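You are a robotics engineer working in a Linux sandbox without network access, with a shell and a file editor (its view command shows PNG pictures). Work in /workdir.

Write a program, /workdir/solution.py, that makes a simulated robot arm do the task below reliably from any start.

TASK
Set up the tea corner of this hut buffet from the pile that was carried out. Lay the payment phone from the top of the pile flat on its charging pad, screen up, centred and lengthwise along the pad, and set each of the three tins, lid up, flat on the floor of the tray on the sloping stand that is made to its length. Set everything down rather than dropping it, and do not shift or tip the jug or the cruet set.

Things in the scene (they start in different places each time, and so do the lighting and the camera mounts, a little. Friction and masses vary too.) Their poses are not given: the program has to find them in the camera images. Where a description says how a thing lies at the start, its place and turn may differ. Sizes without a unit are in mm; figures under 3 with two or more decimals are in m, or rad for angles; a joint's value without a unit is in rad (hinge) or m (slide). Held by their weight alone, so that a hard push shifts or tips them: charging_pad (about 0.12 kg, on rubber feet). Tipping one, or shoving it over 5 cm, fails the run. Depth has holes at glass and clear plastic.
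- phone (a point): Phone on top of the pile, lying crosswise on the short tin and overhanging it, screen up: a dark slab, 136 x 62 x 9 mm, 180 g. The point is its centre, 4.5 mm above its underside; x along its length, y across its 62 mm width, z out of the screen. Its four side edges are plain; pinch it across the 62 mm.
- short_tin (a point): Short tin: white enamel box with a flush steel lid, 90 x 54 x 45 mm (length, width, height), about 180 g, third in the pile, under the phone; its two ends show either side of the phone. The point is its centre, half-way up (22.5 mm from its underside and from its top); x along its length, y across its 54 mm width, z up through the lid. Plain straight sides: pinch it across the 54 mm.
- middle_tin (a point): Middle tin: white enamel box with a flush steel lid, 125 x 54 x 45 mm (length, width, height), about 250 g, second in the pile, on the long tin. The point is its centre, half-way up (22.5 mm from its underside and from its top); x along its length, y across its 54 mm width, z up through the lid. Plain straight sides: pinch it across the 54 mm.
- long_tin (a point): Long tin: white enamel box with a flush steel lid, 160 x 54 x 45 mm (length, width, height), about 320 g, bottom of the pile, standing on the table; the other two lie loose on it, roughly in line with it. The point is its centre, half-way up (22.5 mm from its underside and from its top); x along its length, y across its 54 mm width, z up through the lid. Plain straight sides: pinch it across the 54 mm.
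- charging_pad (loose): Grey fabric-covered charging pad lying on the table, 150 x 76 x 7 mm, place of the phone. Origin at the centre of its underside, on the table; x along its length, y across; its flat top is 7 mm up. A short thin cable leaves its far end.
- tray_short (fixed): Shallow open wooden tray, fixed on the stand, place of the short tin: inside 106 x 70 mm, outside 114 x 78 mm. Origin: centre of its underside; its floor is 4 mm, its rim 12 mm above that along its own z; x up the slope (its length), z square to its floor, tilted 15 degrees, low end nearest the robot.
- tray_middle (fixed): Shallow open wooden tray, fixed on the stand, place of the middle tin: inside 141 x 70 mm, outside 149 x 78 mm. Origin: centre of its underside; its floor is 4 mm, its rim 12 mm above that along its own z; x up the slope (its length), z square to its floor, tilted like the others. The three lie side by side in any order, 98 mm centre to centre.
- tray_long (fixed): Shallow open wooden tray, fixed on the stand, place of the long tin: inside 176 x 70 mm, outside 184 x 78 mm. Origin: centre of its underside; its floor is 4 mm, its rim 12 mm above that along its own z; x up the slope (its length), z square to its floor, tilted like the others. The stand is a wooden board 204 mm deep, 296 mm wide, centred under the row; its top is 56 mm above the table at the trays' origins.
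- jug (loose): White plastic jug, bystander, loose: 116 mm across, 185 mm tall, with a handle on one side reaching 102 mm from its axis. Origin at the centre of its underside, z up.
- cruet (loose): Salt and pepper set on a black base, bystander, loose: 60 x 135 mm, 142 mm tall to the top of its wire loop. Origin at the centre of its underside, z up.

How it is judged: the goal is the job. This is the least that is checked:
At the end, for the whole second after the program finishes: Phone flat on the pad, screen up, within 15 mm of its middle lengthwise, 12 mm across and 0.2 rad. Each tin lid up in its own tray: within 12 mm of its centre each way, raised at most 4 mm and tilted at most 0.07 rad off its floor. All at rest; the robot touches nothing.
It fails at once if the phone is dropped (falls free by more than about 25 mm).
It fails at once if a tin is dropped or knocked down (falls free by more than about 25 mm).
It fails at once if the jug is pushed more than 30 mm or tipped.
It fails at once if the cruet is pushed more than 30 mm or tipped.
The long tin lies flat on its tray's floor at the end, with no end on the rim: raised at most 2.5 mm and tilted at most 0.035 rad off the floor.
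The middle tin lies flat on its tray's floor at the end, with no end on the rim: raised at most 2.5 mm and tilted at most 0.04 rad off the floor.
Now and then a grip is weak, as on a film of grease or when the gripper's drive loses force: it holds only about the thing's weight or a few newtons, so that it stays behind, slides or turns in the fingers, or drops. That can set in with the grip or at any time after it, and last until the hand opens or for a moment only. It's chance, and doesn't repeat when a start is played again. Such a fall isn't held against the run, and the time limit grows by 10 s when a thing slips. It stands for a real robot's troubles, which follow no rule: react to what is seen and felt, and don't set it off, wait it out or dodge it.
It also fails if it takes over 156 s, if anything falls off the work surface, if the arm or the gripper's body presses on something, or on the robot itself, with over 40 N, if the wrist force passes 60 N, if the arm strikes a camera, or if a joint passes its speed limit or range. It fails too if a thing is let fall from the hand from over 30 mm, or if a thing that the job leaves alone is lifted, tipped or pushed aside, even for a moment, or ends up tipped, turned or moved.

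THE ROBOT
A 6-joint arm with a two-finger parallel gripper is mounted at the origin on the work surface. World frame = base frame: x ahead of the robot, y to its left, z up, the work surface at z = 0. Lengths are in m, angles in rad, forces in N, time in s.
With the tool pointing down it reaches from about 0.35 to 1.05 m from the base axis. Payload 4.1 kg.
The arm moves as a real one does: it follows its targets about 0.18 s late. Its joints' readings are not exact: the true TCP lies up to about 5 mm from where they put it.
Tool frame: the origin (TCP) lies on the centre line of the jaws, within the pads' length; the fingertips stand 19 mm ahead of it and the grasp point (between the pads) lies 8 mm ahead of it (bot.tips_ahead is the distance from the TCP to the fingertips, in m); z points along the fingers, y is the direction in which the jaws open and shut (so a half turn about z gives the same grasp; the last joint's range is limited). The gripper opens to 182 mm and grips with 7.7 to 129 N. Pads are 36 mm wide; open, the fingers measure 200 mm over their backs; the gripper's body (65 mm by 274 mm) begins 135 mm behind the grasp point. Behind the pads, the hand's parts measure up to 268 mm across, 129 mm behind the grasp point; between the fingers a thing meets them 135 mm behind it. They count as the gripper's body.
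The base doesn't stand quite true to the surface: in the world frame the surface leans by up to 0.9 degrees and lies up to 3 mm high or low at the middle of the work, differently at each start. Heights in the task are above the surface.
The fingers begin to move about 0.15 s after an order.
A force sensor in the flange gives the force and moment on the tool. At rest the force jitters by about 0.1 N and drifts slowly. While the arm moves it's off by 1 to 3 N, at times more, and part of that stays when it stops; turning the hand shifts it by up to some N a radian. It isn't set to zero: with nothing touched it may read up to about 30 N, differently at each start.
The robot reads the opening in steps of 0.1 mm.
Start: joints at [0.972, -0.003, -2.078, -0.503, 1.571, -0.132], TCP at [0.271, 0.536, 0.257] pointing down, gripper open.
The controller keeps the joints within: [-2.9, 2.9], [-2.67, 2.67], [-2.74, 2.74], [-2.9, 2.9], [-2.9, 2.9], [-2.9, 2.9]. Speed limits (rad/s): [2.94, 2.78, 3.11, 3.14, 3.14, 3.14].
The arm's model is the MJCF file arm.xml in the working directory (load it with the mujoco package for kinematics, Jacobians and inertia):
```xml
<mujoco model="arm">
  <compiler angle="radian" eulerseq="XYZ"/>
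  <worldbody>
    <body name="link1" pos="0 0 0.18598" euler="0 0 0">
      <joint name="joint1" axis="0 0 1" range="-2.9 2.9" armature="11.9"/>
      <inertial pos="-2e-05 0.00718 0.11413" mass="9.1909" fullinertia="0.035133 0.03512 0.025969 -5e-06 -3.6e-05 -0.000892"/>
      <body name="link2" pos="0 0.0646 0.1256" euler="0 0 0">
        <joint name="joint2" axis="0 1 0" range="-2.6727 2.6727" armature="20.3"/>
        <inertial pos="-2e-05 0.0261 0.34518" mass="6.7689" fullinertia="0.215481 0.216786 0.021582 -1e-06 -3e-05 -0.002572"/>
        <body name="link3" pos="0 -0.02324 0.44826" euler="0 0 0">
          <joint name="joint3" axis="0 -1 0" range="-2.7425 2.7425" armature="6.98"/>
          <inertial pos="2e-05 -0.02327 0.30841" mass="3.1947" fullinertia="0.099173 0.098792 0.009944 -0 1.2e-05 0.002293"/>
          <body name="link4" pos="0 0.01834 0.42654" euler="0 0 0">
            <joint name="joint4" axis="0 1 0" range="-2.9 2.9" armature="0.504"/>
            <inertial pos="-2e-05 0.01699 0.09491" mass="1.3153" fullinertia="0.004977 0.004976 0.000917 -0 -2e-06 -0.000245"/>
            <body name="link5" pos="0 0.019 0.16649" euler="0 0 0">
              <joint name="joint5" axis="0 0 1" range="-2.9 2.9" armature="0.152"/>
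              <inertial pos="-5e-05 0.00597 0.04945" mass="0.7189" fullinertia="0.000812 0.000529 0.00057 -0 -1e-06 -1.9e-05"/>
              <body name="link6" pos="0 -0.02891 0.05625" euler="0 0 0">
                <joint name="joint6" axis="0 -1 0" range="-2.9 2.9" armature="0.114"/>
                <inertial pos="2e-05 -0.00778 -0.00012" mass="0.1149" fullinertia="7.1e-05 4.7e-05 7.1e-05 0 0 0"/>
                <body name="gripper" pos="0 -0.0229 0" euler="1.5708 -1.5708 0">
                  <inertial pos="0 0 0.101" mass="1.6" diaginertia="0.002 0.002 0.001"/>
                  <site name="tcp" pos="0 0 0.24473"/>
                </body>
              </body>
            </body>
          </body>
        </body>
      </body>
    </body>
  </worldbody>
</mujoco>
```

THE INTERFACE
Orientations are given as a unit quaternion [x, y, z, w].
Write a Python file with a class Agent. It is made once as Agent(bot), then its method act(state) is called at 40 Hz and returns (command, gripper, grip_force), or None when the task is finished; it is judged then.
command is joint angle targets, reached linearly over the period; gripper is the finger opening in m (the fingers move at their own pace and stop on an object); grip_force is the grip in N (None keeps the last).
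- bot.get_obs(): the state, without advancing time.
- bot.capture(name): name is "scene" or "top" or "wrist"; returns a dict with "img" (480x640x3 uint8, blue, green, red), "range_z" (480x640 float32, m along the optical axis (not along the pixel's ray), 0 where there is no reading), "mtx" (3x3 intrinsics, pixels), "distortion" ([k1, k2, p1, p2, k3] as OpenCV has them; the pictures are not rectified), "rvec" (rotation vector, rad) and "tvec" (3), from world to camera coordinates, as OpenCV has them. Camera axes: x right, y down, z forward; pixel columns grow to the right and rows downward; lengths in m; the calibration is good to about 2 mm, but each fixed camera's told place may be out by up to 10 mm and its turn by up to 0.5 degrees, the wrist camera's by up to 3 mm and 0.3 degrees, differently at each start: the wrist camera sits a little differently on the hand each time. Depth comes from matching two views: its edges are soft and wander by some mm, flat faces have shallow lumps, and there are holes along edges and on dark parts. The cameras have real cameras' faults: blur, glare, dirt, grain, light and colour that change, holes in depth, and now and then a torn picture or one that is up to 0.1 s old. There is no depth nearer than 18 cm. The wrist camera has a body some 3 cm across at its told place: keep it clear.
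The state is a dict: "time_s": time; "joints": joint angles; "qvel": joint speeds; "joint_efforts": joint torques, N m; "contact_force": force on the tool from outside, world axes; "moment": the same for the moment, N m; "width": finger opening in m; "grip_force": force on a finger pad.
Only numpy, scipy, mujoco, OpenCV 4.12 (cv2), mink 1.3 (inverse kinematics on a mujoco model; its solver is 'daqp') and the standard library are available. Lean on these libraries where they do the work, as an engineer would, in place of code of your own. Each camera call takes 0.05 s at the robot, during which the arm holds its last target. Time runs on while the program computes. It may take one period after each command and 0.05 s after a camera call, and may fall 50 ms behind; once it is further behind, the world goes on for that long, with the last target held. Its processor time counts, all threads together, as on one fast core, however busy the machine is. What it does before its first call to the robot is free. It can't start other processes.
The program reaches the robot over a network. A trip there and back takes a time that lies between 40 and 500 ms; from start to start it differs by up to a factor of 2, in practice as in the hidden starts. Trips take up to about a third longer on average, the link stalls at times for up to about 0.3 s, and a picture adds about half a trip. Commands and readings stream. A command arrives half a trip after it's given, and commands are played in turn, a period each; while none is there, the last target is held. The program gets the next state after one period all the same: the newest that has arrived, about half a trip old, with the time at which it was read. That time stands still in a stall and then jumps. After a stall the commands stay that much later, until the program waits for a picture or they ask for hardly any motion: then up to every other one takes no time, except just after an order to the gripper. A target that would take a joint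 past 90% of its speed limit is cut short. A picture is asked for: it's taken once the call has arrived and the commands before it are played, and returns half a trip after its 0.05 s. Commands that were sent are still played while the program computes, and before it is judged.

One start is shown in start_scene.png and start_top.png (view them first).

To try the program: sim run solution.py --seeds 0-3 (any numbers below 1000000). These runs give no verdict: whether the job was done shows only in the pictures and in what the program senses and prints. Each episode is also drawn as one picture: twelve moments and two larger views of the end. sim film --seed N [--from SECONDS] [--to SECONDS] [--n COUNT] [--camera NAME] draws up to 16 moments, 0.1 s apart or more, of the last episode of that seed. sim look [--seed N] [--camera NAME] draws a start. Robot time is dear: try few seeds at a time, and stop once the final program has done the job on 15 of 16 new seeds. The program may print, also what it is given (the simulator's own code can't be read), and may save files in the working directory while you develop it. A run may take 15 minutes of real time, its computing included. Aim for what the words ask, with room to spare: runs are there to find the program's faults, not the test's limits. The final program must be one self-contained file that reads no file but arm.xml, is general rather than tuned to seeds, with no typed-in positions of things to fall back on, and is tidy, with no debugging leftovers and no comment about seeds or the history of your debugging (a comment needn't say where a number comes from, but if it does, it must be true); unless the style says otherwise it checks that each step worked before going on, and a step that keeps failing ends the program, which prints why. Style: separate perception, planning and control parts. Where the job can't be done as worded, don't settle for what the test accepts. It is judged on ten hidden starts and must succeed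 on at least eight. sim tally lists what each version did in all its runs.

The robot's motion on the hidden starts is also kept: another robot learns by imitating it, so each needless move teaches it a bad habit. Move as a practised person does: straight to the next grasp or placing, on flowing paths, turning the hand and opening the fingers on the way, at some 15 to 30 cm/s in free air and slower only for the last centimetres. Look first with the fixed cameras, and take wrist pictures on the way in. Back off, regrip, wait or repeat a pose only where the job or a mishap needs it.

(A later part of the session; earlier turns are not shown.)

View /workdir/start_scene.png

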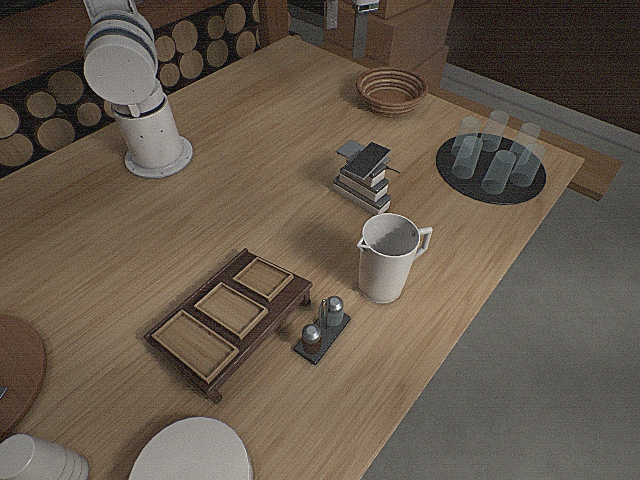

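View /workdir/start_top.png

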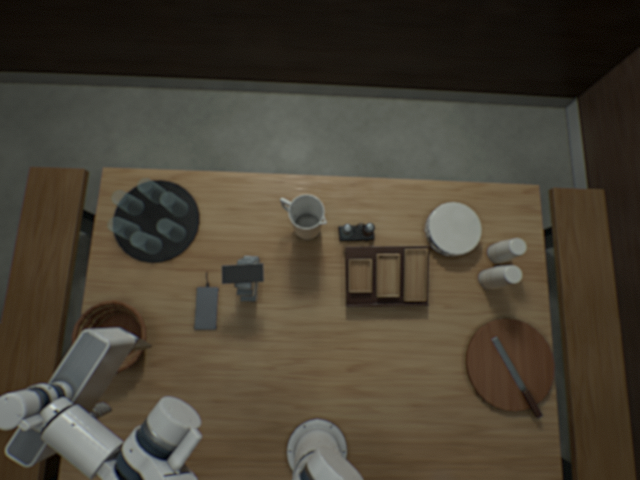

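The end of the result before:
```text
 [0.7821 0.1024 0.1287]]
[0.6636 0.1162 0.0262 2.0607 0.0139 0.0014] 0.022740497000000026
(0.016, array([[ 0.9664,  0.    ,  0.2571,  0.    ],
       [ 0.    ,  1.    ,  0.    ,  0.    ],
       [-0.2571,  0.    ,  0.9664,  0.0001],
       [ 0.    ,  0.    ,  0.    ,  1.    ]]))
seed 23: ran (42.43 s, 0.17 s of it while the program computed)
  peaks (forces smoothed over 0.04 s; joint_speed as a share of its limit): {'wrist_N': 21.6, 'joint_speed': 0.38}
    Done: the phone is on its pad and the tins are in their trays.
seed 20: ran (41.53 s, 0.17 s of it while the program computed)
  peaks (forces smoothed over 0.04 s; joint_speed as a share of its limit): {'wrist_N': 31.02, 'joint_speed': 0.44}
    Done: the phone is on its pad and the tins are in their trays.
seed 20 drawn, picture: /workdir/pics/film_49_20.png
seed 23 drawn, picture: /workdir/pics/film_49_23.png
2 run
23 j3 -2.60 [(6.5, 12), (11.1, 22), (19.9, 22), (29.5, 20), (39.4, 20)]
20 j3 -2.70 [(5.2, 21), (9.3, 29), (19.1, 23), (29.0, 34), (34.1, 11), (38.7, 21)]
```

```bash
cd /workdir && python - <<'E'
import ast,re
s=open('solution.py').read(); t=ast.parse(s)
names=[]
for n in ast.walk(t):
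    if isinstance(n,(ast.FunctionDef,ast.ClassDef)): names.append(n.name)
    elif isinstance(n,(ast.Import,ast.ImportFrom)): names+= [a.name for a in n.names]
    elif isinstance(n,ast.Name) and isinstance(n.ctx,ast.Store): names.append(n.id)
    elif isinstance(n,ast.Attribute) and isinstance(n.ctx,ast.Store): names.append(n.attr)
print([n for n in set(names) if len(re.findall(r'\b'+n+r'\b',s))<2])
E
sim run solution.py --seeds 100-103
```

```text
['act', 'numpy', 'Agent']
seed 100: ran (42.07 s, 0.35 s of it while the program computed)
  peaks (forces smoothed over 0.04 s; joint_speed as a share of its limit): {'wrist_N': 34.16, 'joint_speed': 0.49}
  printed:
    Done: the phone is on its pad and the tins are in their trays.
seed 101: ran (41.84 s, 0.17 s of it while the program computed)
  peaks (forces smoothed over 0.04 s; joint_speed as a share of its limit): {'wrist_N': 21.28, 'joint_speed': 0.33}
  printed:
    Done: the phone is on its pad and the tins are in their trays.
seed 102: ran (45.48 s, 0.17 s of it while the program computed)
  peaks (forces smoothed over 0.04 s; joint_speed as a share of its limit): {'wrist_N': 26.57, 'joint_speed': 0.35}
  printed:
    Done: the phone is on its pad and the tins are in their trays.
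seed 103: ran (42.12 s, 0.25 s of it while the program computed)
  peaks (forces smoothed over 0.04 s; joint_speed as a share of its limit): {'wrist_N': 30.82, 'joint_speed': 0.42}
  printed:
    Done: the phone is on its pad and the tins are in their trays.
seed 100 drawn, picture: /workdir/pics/film_53_100.png
seed 101 drawn, picture: /workdir/pics/film_53_101.png
seed 102 drawn, picture: /workdir/pics/film_53_102.png
seed 103 drawn, picture: /workdir/pics/film_53_103.png
4 run
```

```bash
cd /workdir && cat > ends.py <<'E'
import sys,glob,cv2,numpy as np
rows=[]
for s in sys.argv[1:]:
    f=max(glob.glob(f'pics/film_*_{s}.png'),key=lambda p:int(p.split('_')[1])); i=cv2.imread(f)
    a=cv2.resize(i[0:225,0:300],(450,338),interpolation=cv2.INTER_CUBIC); b=cv2.resize(i[450:675,900:1200],(450,338),interpolation=cv2.INTER_CUBIC)
    rows.append(np.hstack([a,b,cv2.resize(i[675:],(900,338),interpolation=cv2.INTER_AREA)]))
cv2.imwrite('m.png',np.vstack(rows))
E
python ends.py 100 101 102 103
```

View /workdir/m.png

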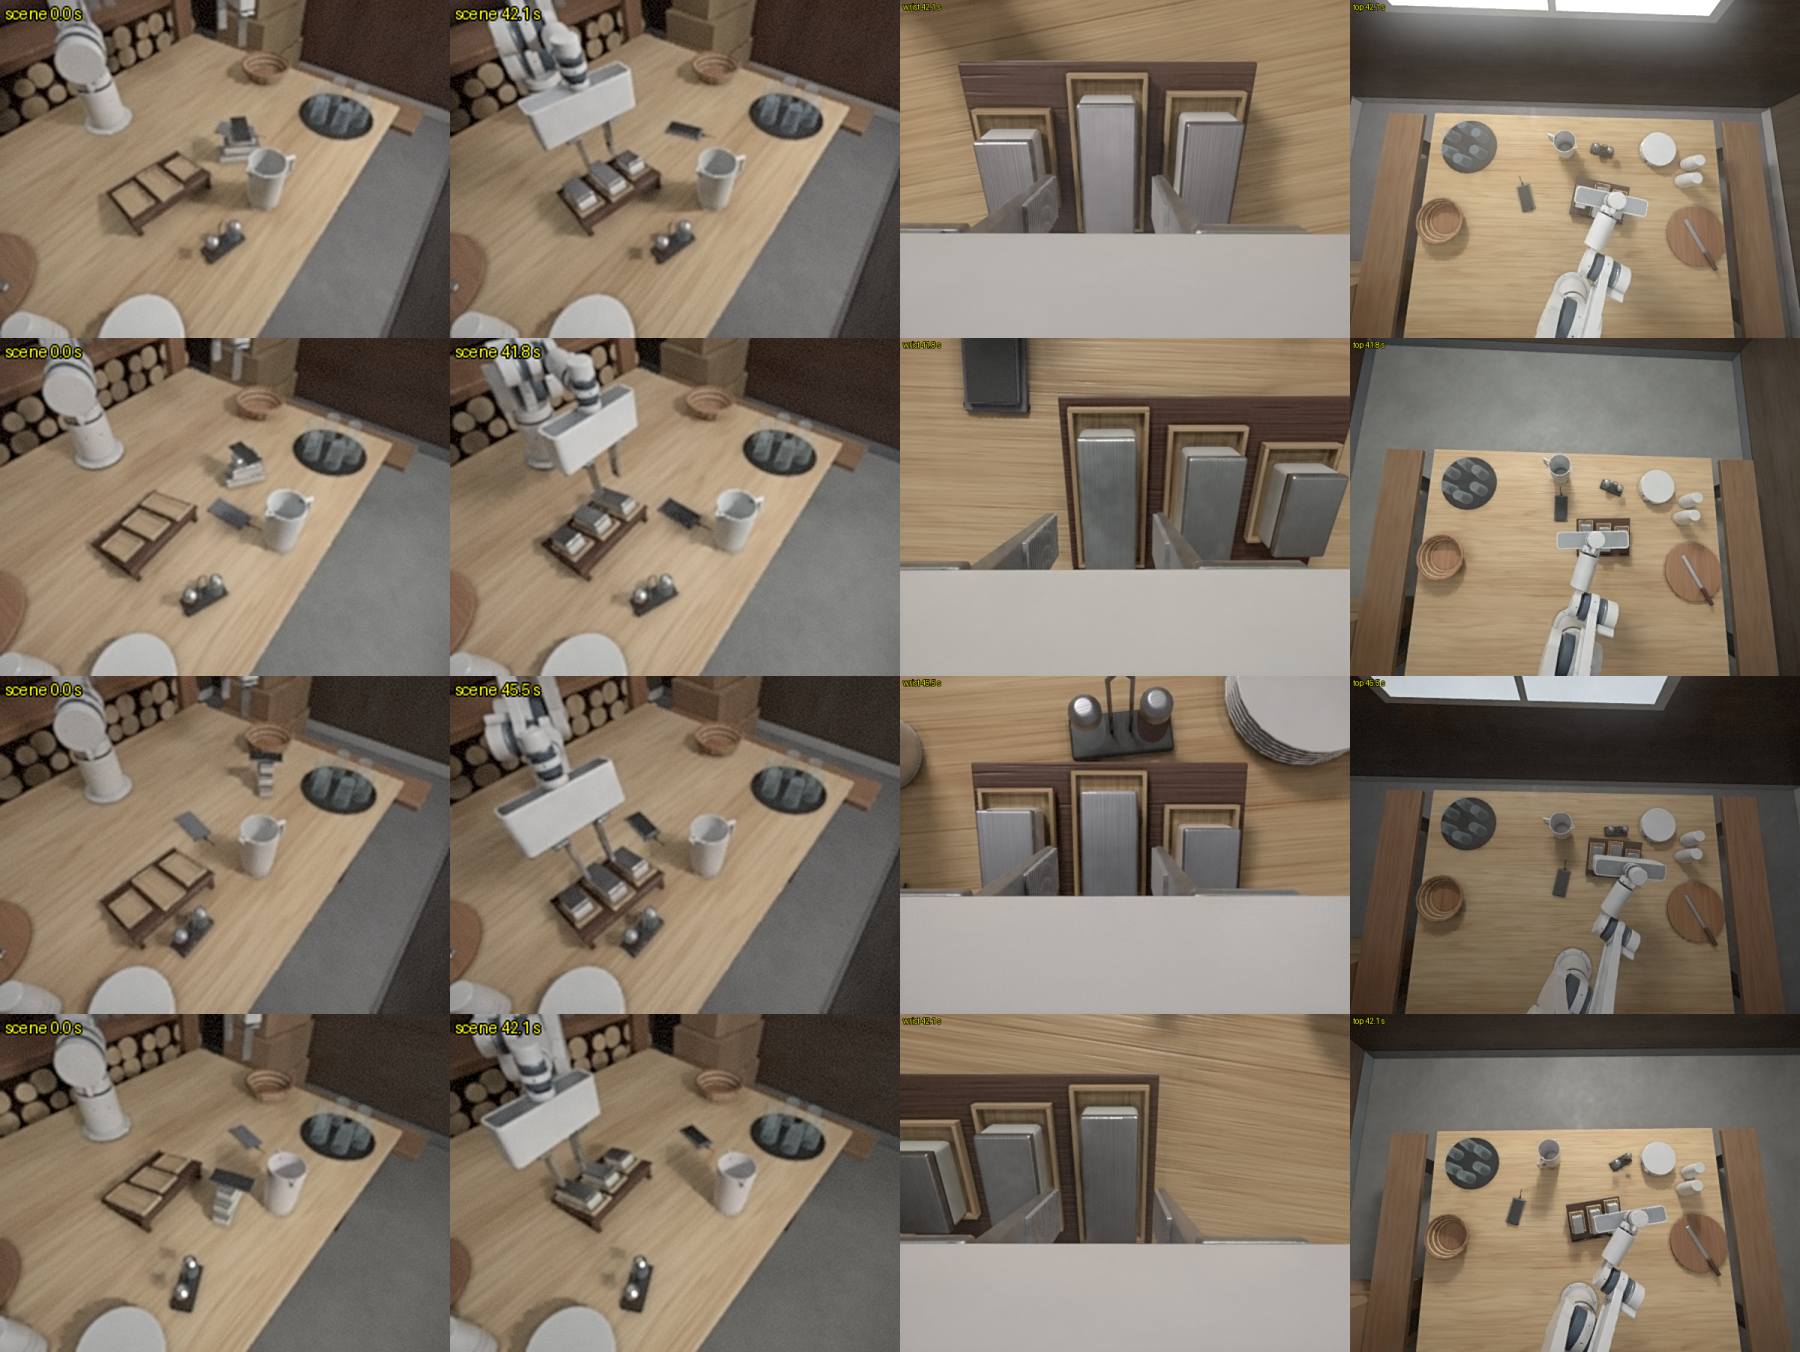

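```bash
cd /workdir && sim run solution.py --seeds 104-107 | grep -v "drawn\|printed:"; python ends.py 104 105 106 107
```

View /workdir/m.png

```text
seed 104: ran (43.64 s, 0.17 s of it while the program computed)
  peaks (forces smoothed over 0.04 s; joint_speed as a share of its limit): {'wrist_N': 17.84, 'joint_speed': 0.52}
    middle tin: it slipped from the fingers
    Done: the phone is on its pad and the tins are in their trays.
seed 105: ran (44.82 s, 0.17 s of it while the program computed)
  peaks (forces smoothed over 0.04 s; joint_speed as a share of its limit): {'wrist_N': 32.93, 'joint_speed': 0.32}
    Done: the phone is on its pad and the tins are in their trays.
seed 106: ran (46.1 s, 0.12 s of it while the program computed)
  peaks (forces smoothed over 0.04 s; joint_speed as a share of its limit): {'wrist_N': 28.25, 'joint_speed': 0.39}
    Done: the phone is on its pad and the tins are in their trays.
seed 107: ran (43.1 s, 0.12 s of it while the program computed)
  peaks (forces smoothed over 0.04 s; joint_speed as a share of its limit): {'wrist_N': 17.8, 'joint_speed': 0.34}
    Done: the phone is on its pad and the tins are in their trays.
4 run
```

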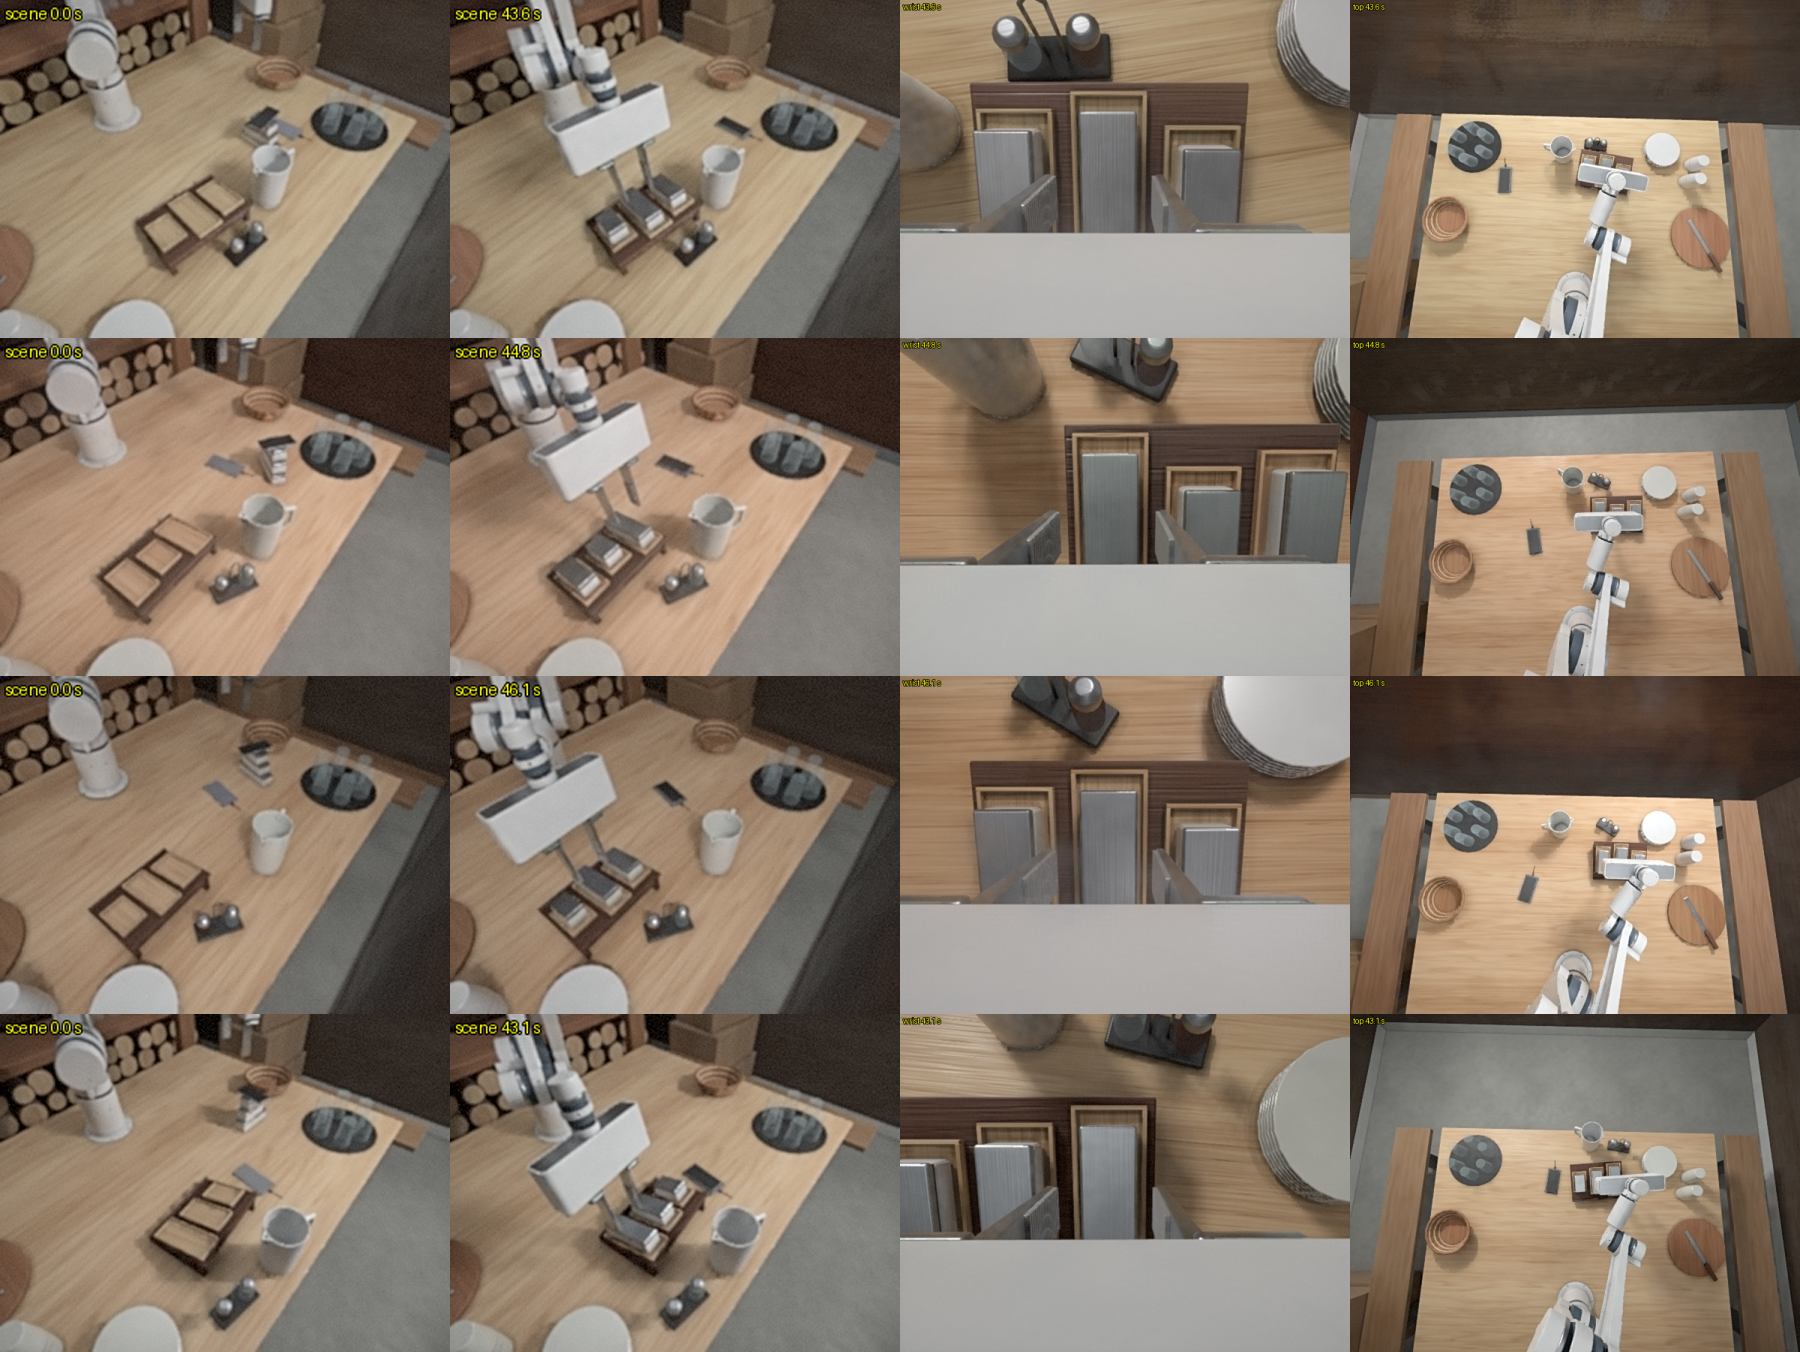

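```bash
cd /workdir && sim run solution.py --seeds 108-111 | grep -v "drawn\|printed:"; python ends.py 108 109 110 111
```

View /workdir/m.png

```text
seed 108: ran (48.8 s, 0.12 s of it while the program computed)
  peaks (forces smoothed over 0.04 s; joint_speed as a share of its limit): {'wrist_N': 28.02, 'joint_speed': 0.35}
    short tin: it slipped from the fingers
    Done: the phone is on its pad and the tins are in their trays.
seed 109: ran (43.72 s, 0.23 s of it while the program computed)
  peaks (forces smoothed over 0.04 s; joint_speed as a share of its limit): {'wrist_N': 30.01, 'joint_speed': 0.31}
    Done: the phone is on its pad and the tins are in their trays.
seed 110: ran (46.12 s, 0.11 s of it while the program computed)
  peaks (forces smoothed over 0.04 s; joint_speed as a share of its limit): {'wrist_N': 26.45, 'joint_speed': 0.45}
    phone: it slipped from the fingers
    Done: the phone is on its pad and the tins are in their trays.
seed 111: ran (42.76 s, 0.23 s of it while the program computed)
  peaks (forces smoothed over 0.04 s; joint_speed as a share of its limit): {'wrist_N': 32.9, 'joint_speed': 0.37}
    Done: the phone is on its pad and the tins are in their trays.
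4 run
```

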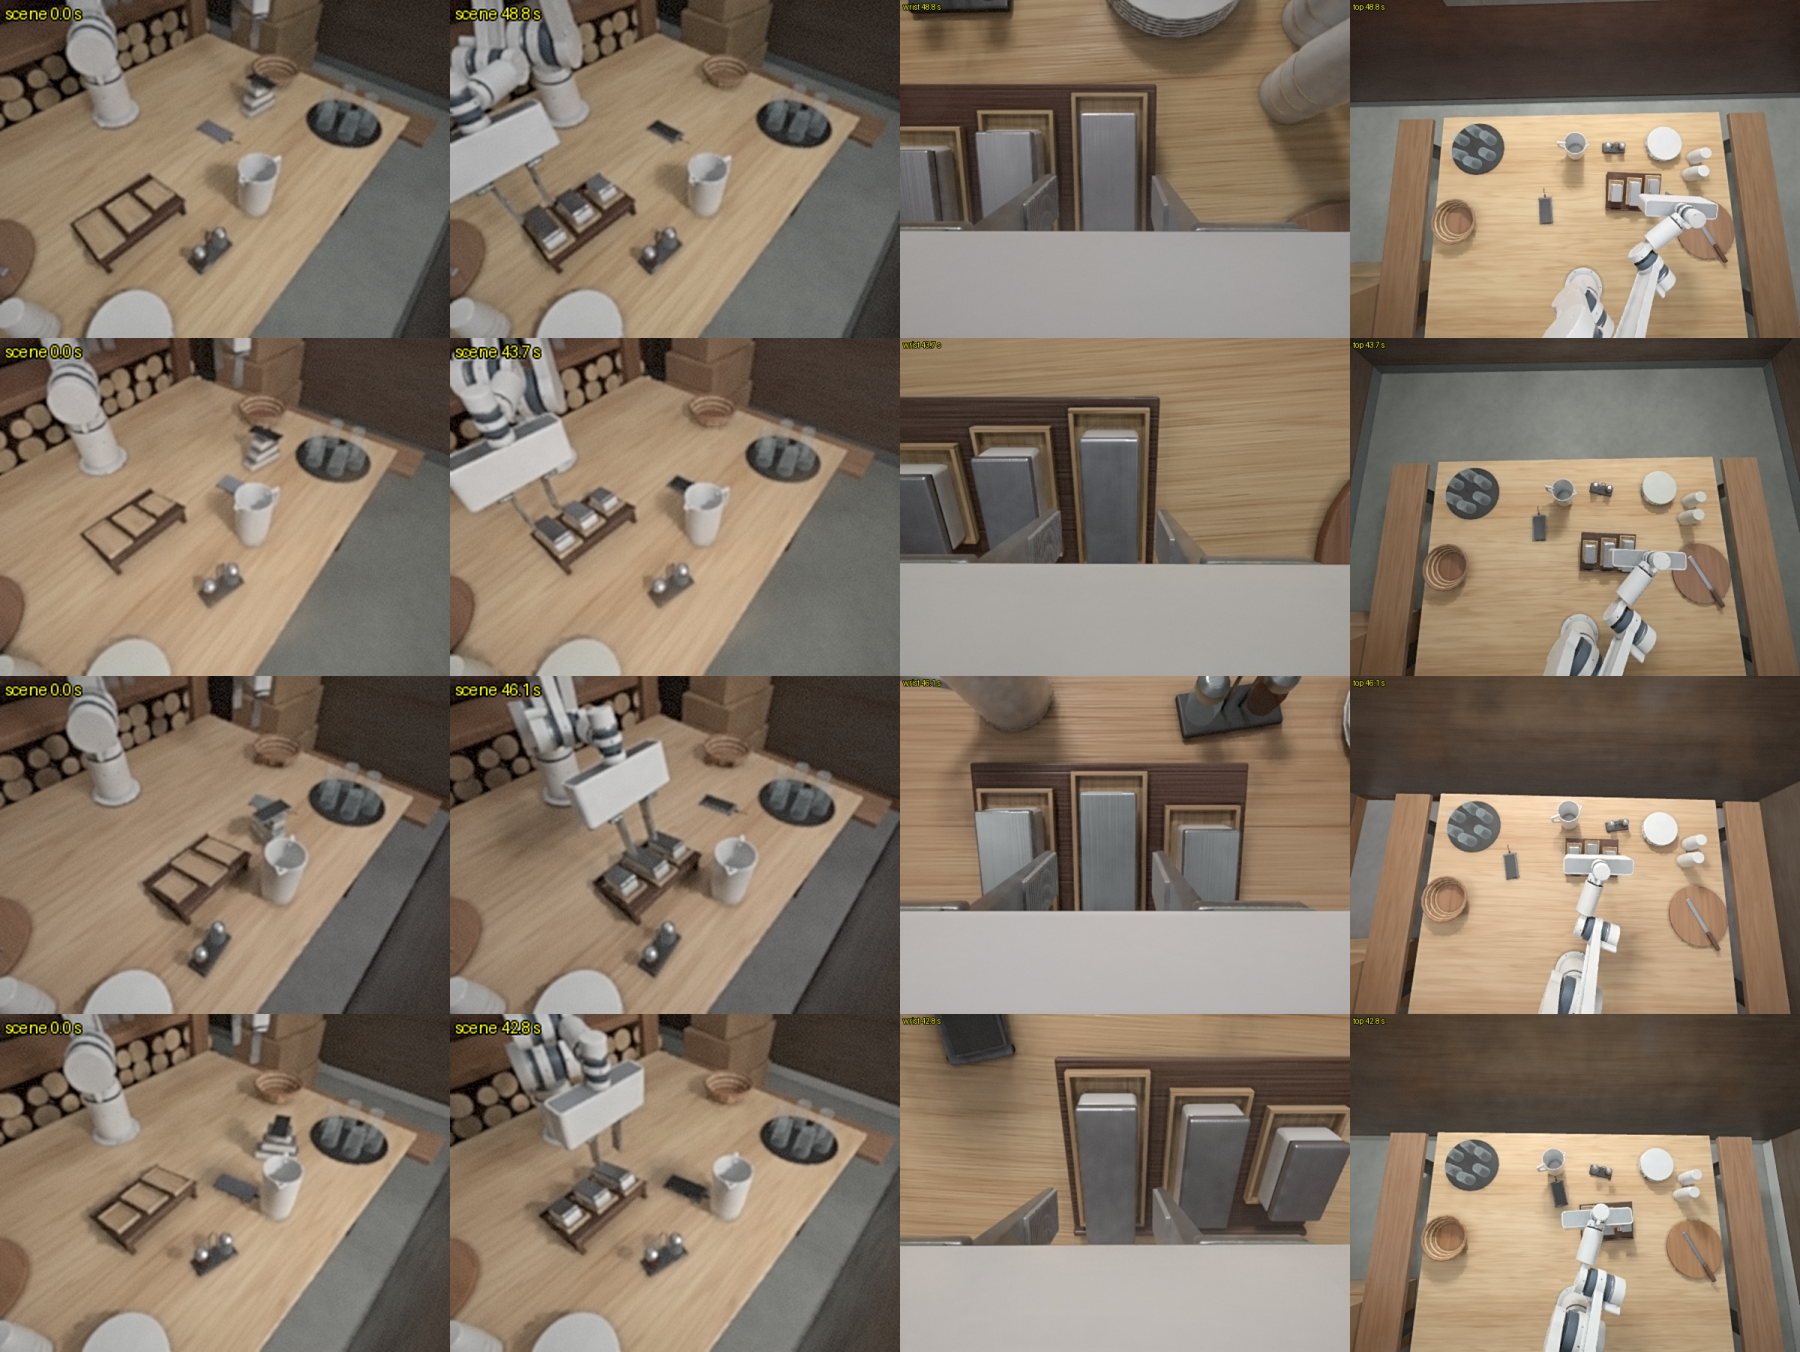

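```bash
cd /workdir && sim run solution.py --seeds 112-115 | grep -v "drawn\|printed:"; python ends.py 112 113 114 115; sim tally | tail -30
```

View /workdir/m.png

```text
seed 112: ran (41.22 s, 0.11 s of it while the program computed)
  peaks (forces smoothed over 0.04 s; joint_speed as a share of its limit): {'wrist_N': 34.08, 'joint_speed': 0.37}
    Done: the phone is on its pad and the tins are in their trays.
seed 113: ran (40.96 s, 0.17 s of it while the program computed)
  peaks (forces smoothed over 0.04 s; joint_speed as a share of its limit): {'wrist_N': 17.57, 'joint_speed': 0.47}
    Done: the phone is on its pad and the tins are in their trays.
seed 114: ran (38.6 s, 0.12 s of it while the program computed)
  peaks (forces smoothed over 0.04 s; joint_speed as a share of its limit): {'wrist_N': 31.53, 'joint_speed': 0.51}
    Done: the phone is on its pad and the tins are in their trays.
seed 115: ran (40.38 s, 0.12 s of it while the program computed)
  peaks (forces smoothed over 0.04 s; joint_speed as a share of its limit): {'wrist_N': 32.93, 'joint_speed': 0.38}
    Done: the phone is on its pad and the tins are in their trays.
4 run
versions 1-1: 4 runs
version 2, probe2.py: 12 runs, on seeds 5-16; peak wrist force 0 N, highest fall 0 mm, largest shift of a thing to be left alone 0 mm
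version 3, dbg.py: 2 runs, on seeds 1-2; peak wrist force 55 N, highest fall 0 mm, largest shift of a thing to be left alone 0 mm
version 4, dbg.py: 2 runs, on seeds 1-2; peak wrist force 33 N, highest fall 0 mm, largest shift of a thing to be left alone 0 mm
version 5, dbg.py: 4 runs, on seeds 3-6; peak wrist force 25 N, highest fall 0 mm, largest shift of a thing to be left alone 0 mm
version 6, dbg.py: 3 runs, on seeds 7-9; peak wrist force 40 N, highest fall 126 mm, largest shift of a thing to be left alone 0 mm
version 7, dbg.py: 4 runs, on seeds 8-11; peak wrist force 47 N, highest fall 125 mm, largest shift of a thing to be left alone 9 mm
version 8, dbg.py: 4 runs, on seeds 9,11-13; peak wrist force 55 N, highest fall 112 mm, largest shift of a thing to be left alone 0 mm
version 9, dbg.py: 4 runs, on seeds 9,12-14; peak wrist force 79 N, highest fall 125 mm, largest shift of a thing to be left alone 0 mm
version 10, dbg.py: 4 runs, on seeds 9,12-13,15; peak wrist force 59 N, highest fall 137 mm, largest shift of a thing to be left alone 2 mm
version 11, dbg.py: 4 runs, on seeds 20-23; peak wrist force 32 N, highest fall 0 mm, largest shift of a thing to be left alone 0 mm
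version 12, dbg.py: 2 runs, on seeds 20,23; peak wrist force 31 N, highest fall 0 mm, largest shift of a thing to be left alone 0 mm
version 13, solution.py as it stands: 16 runs, on seeds 100-115; peak wrist force 34 N, highest fall 0 mm, largest shift of a thing to be left alone 0 mm
```

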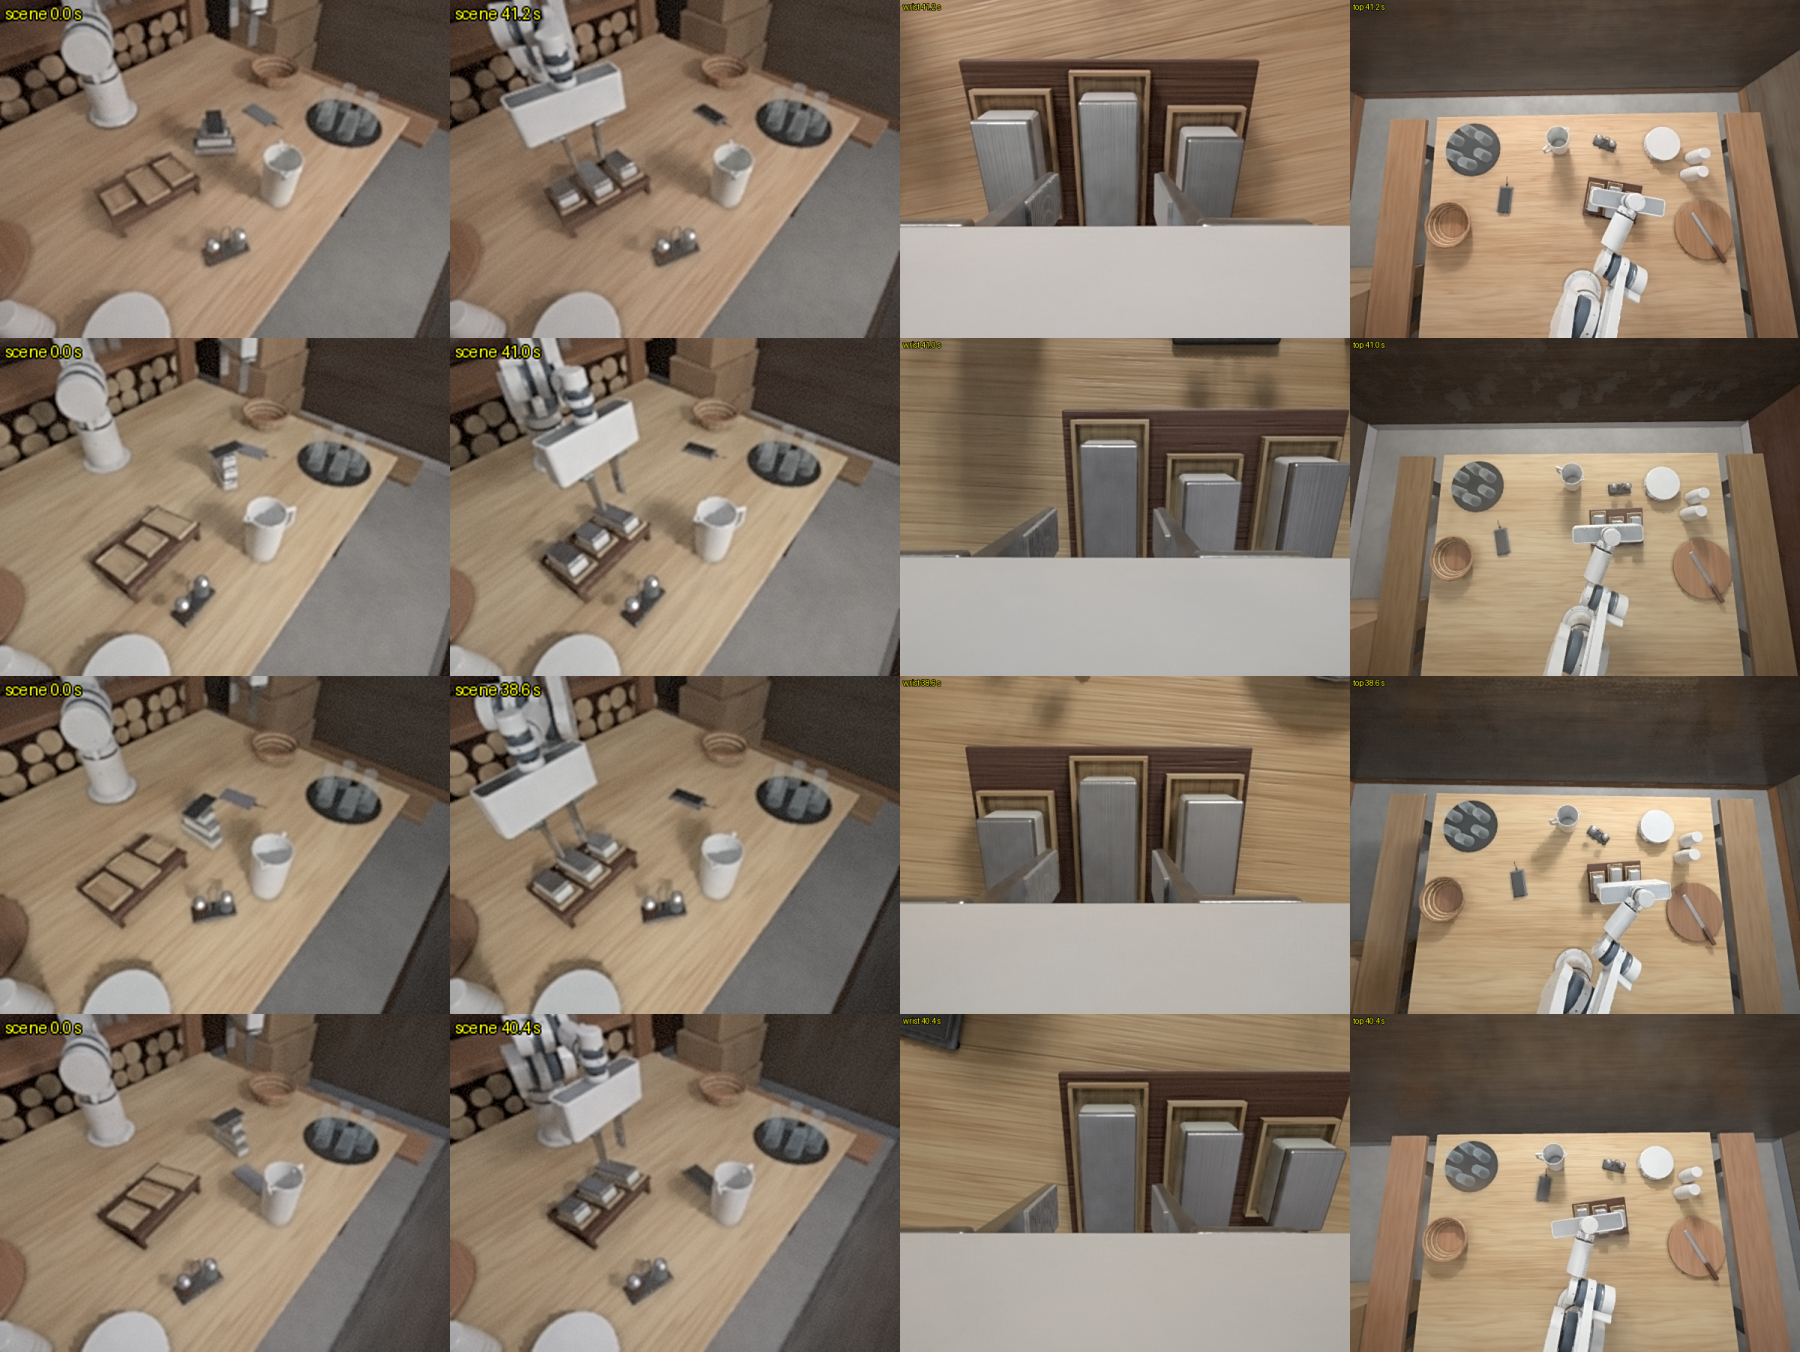

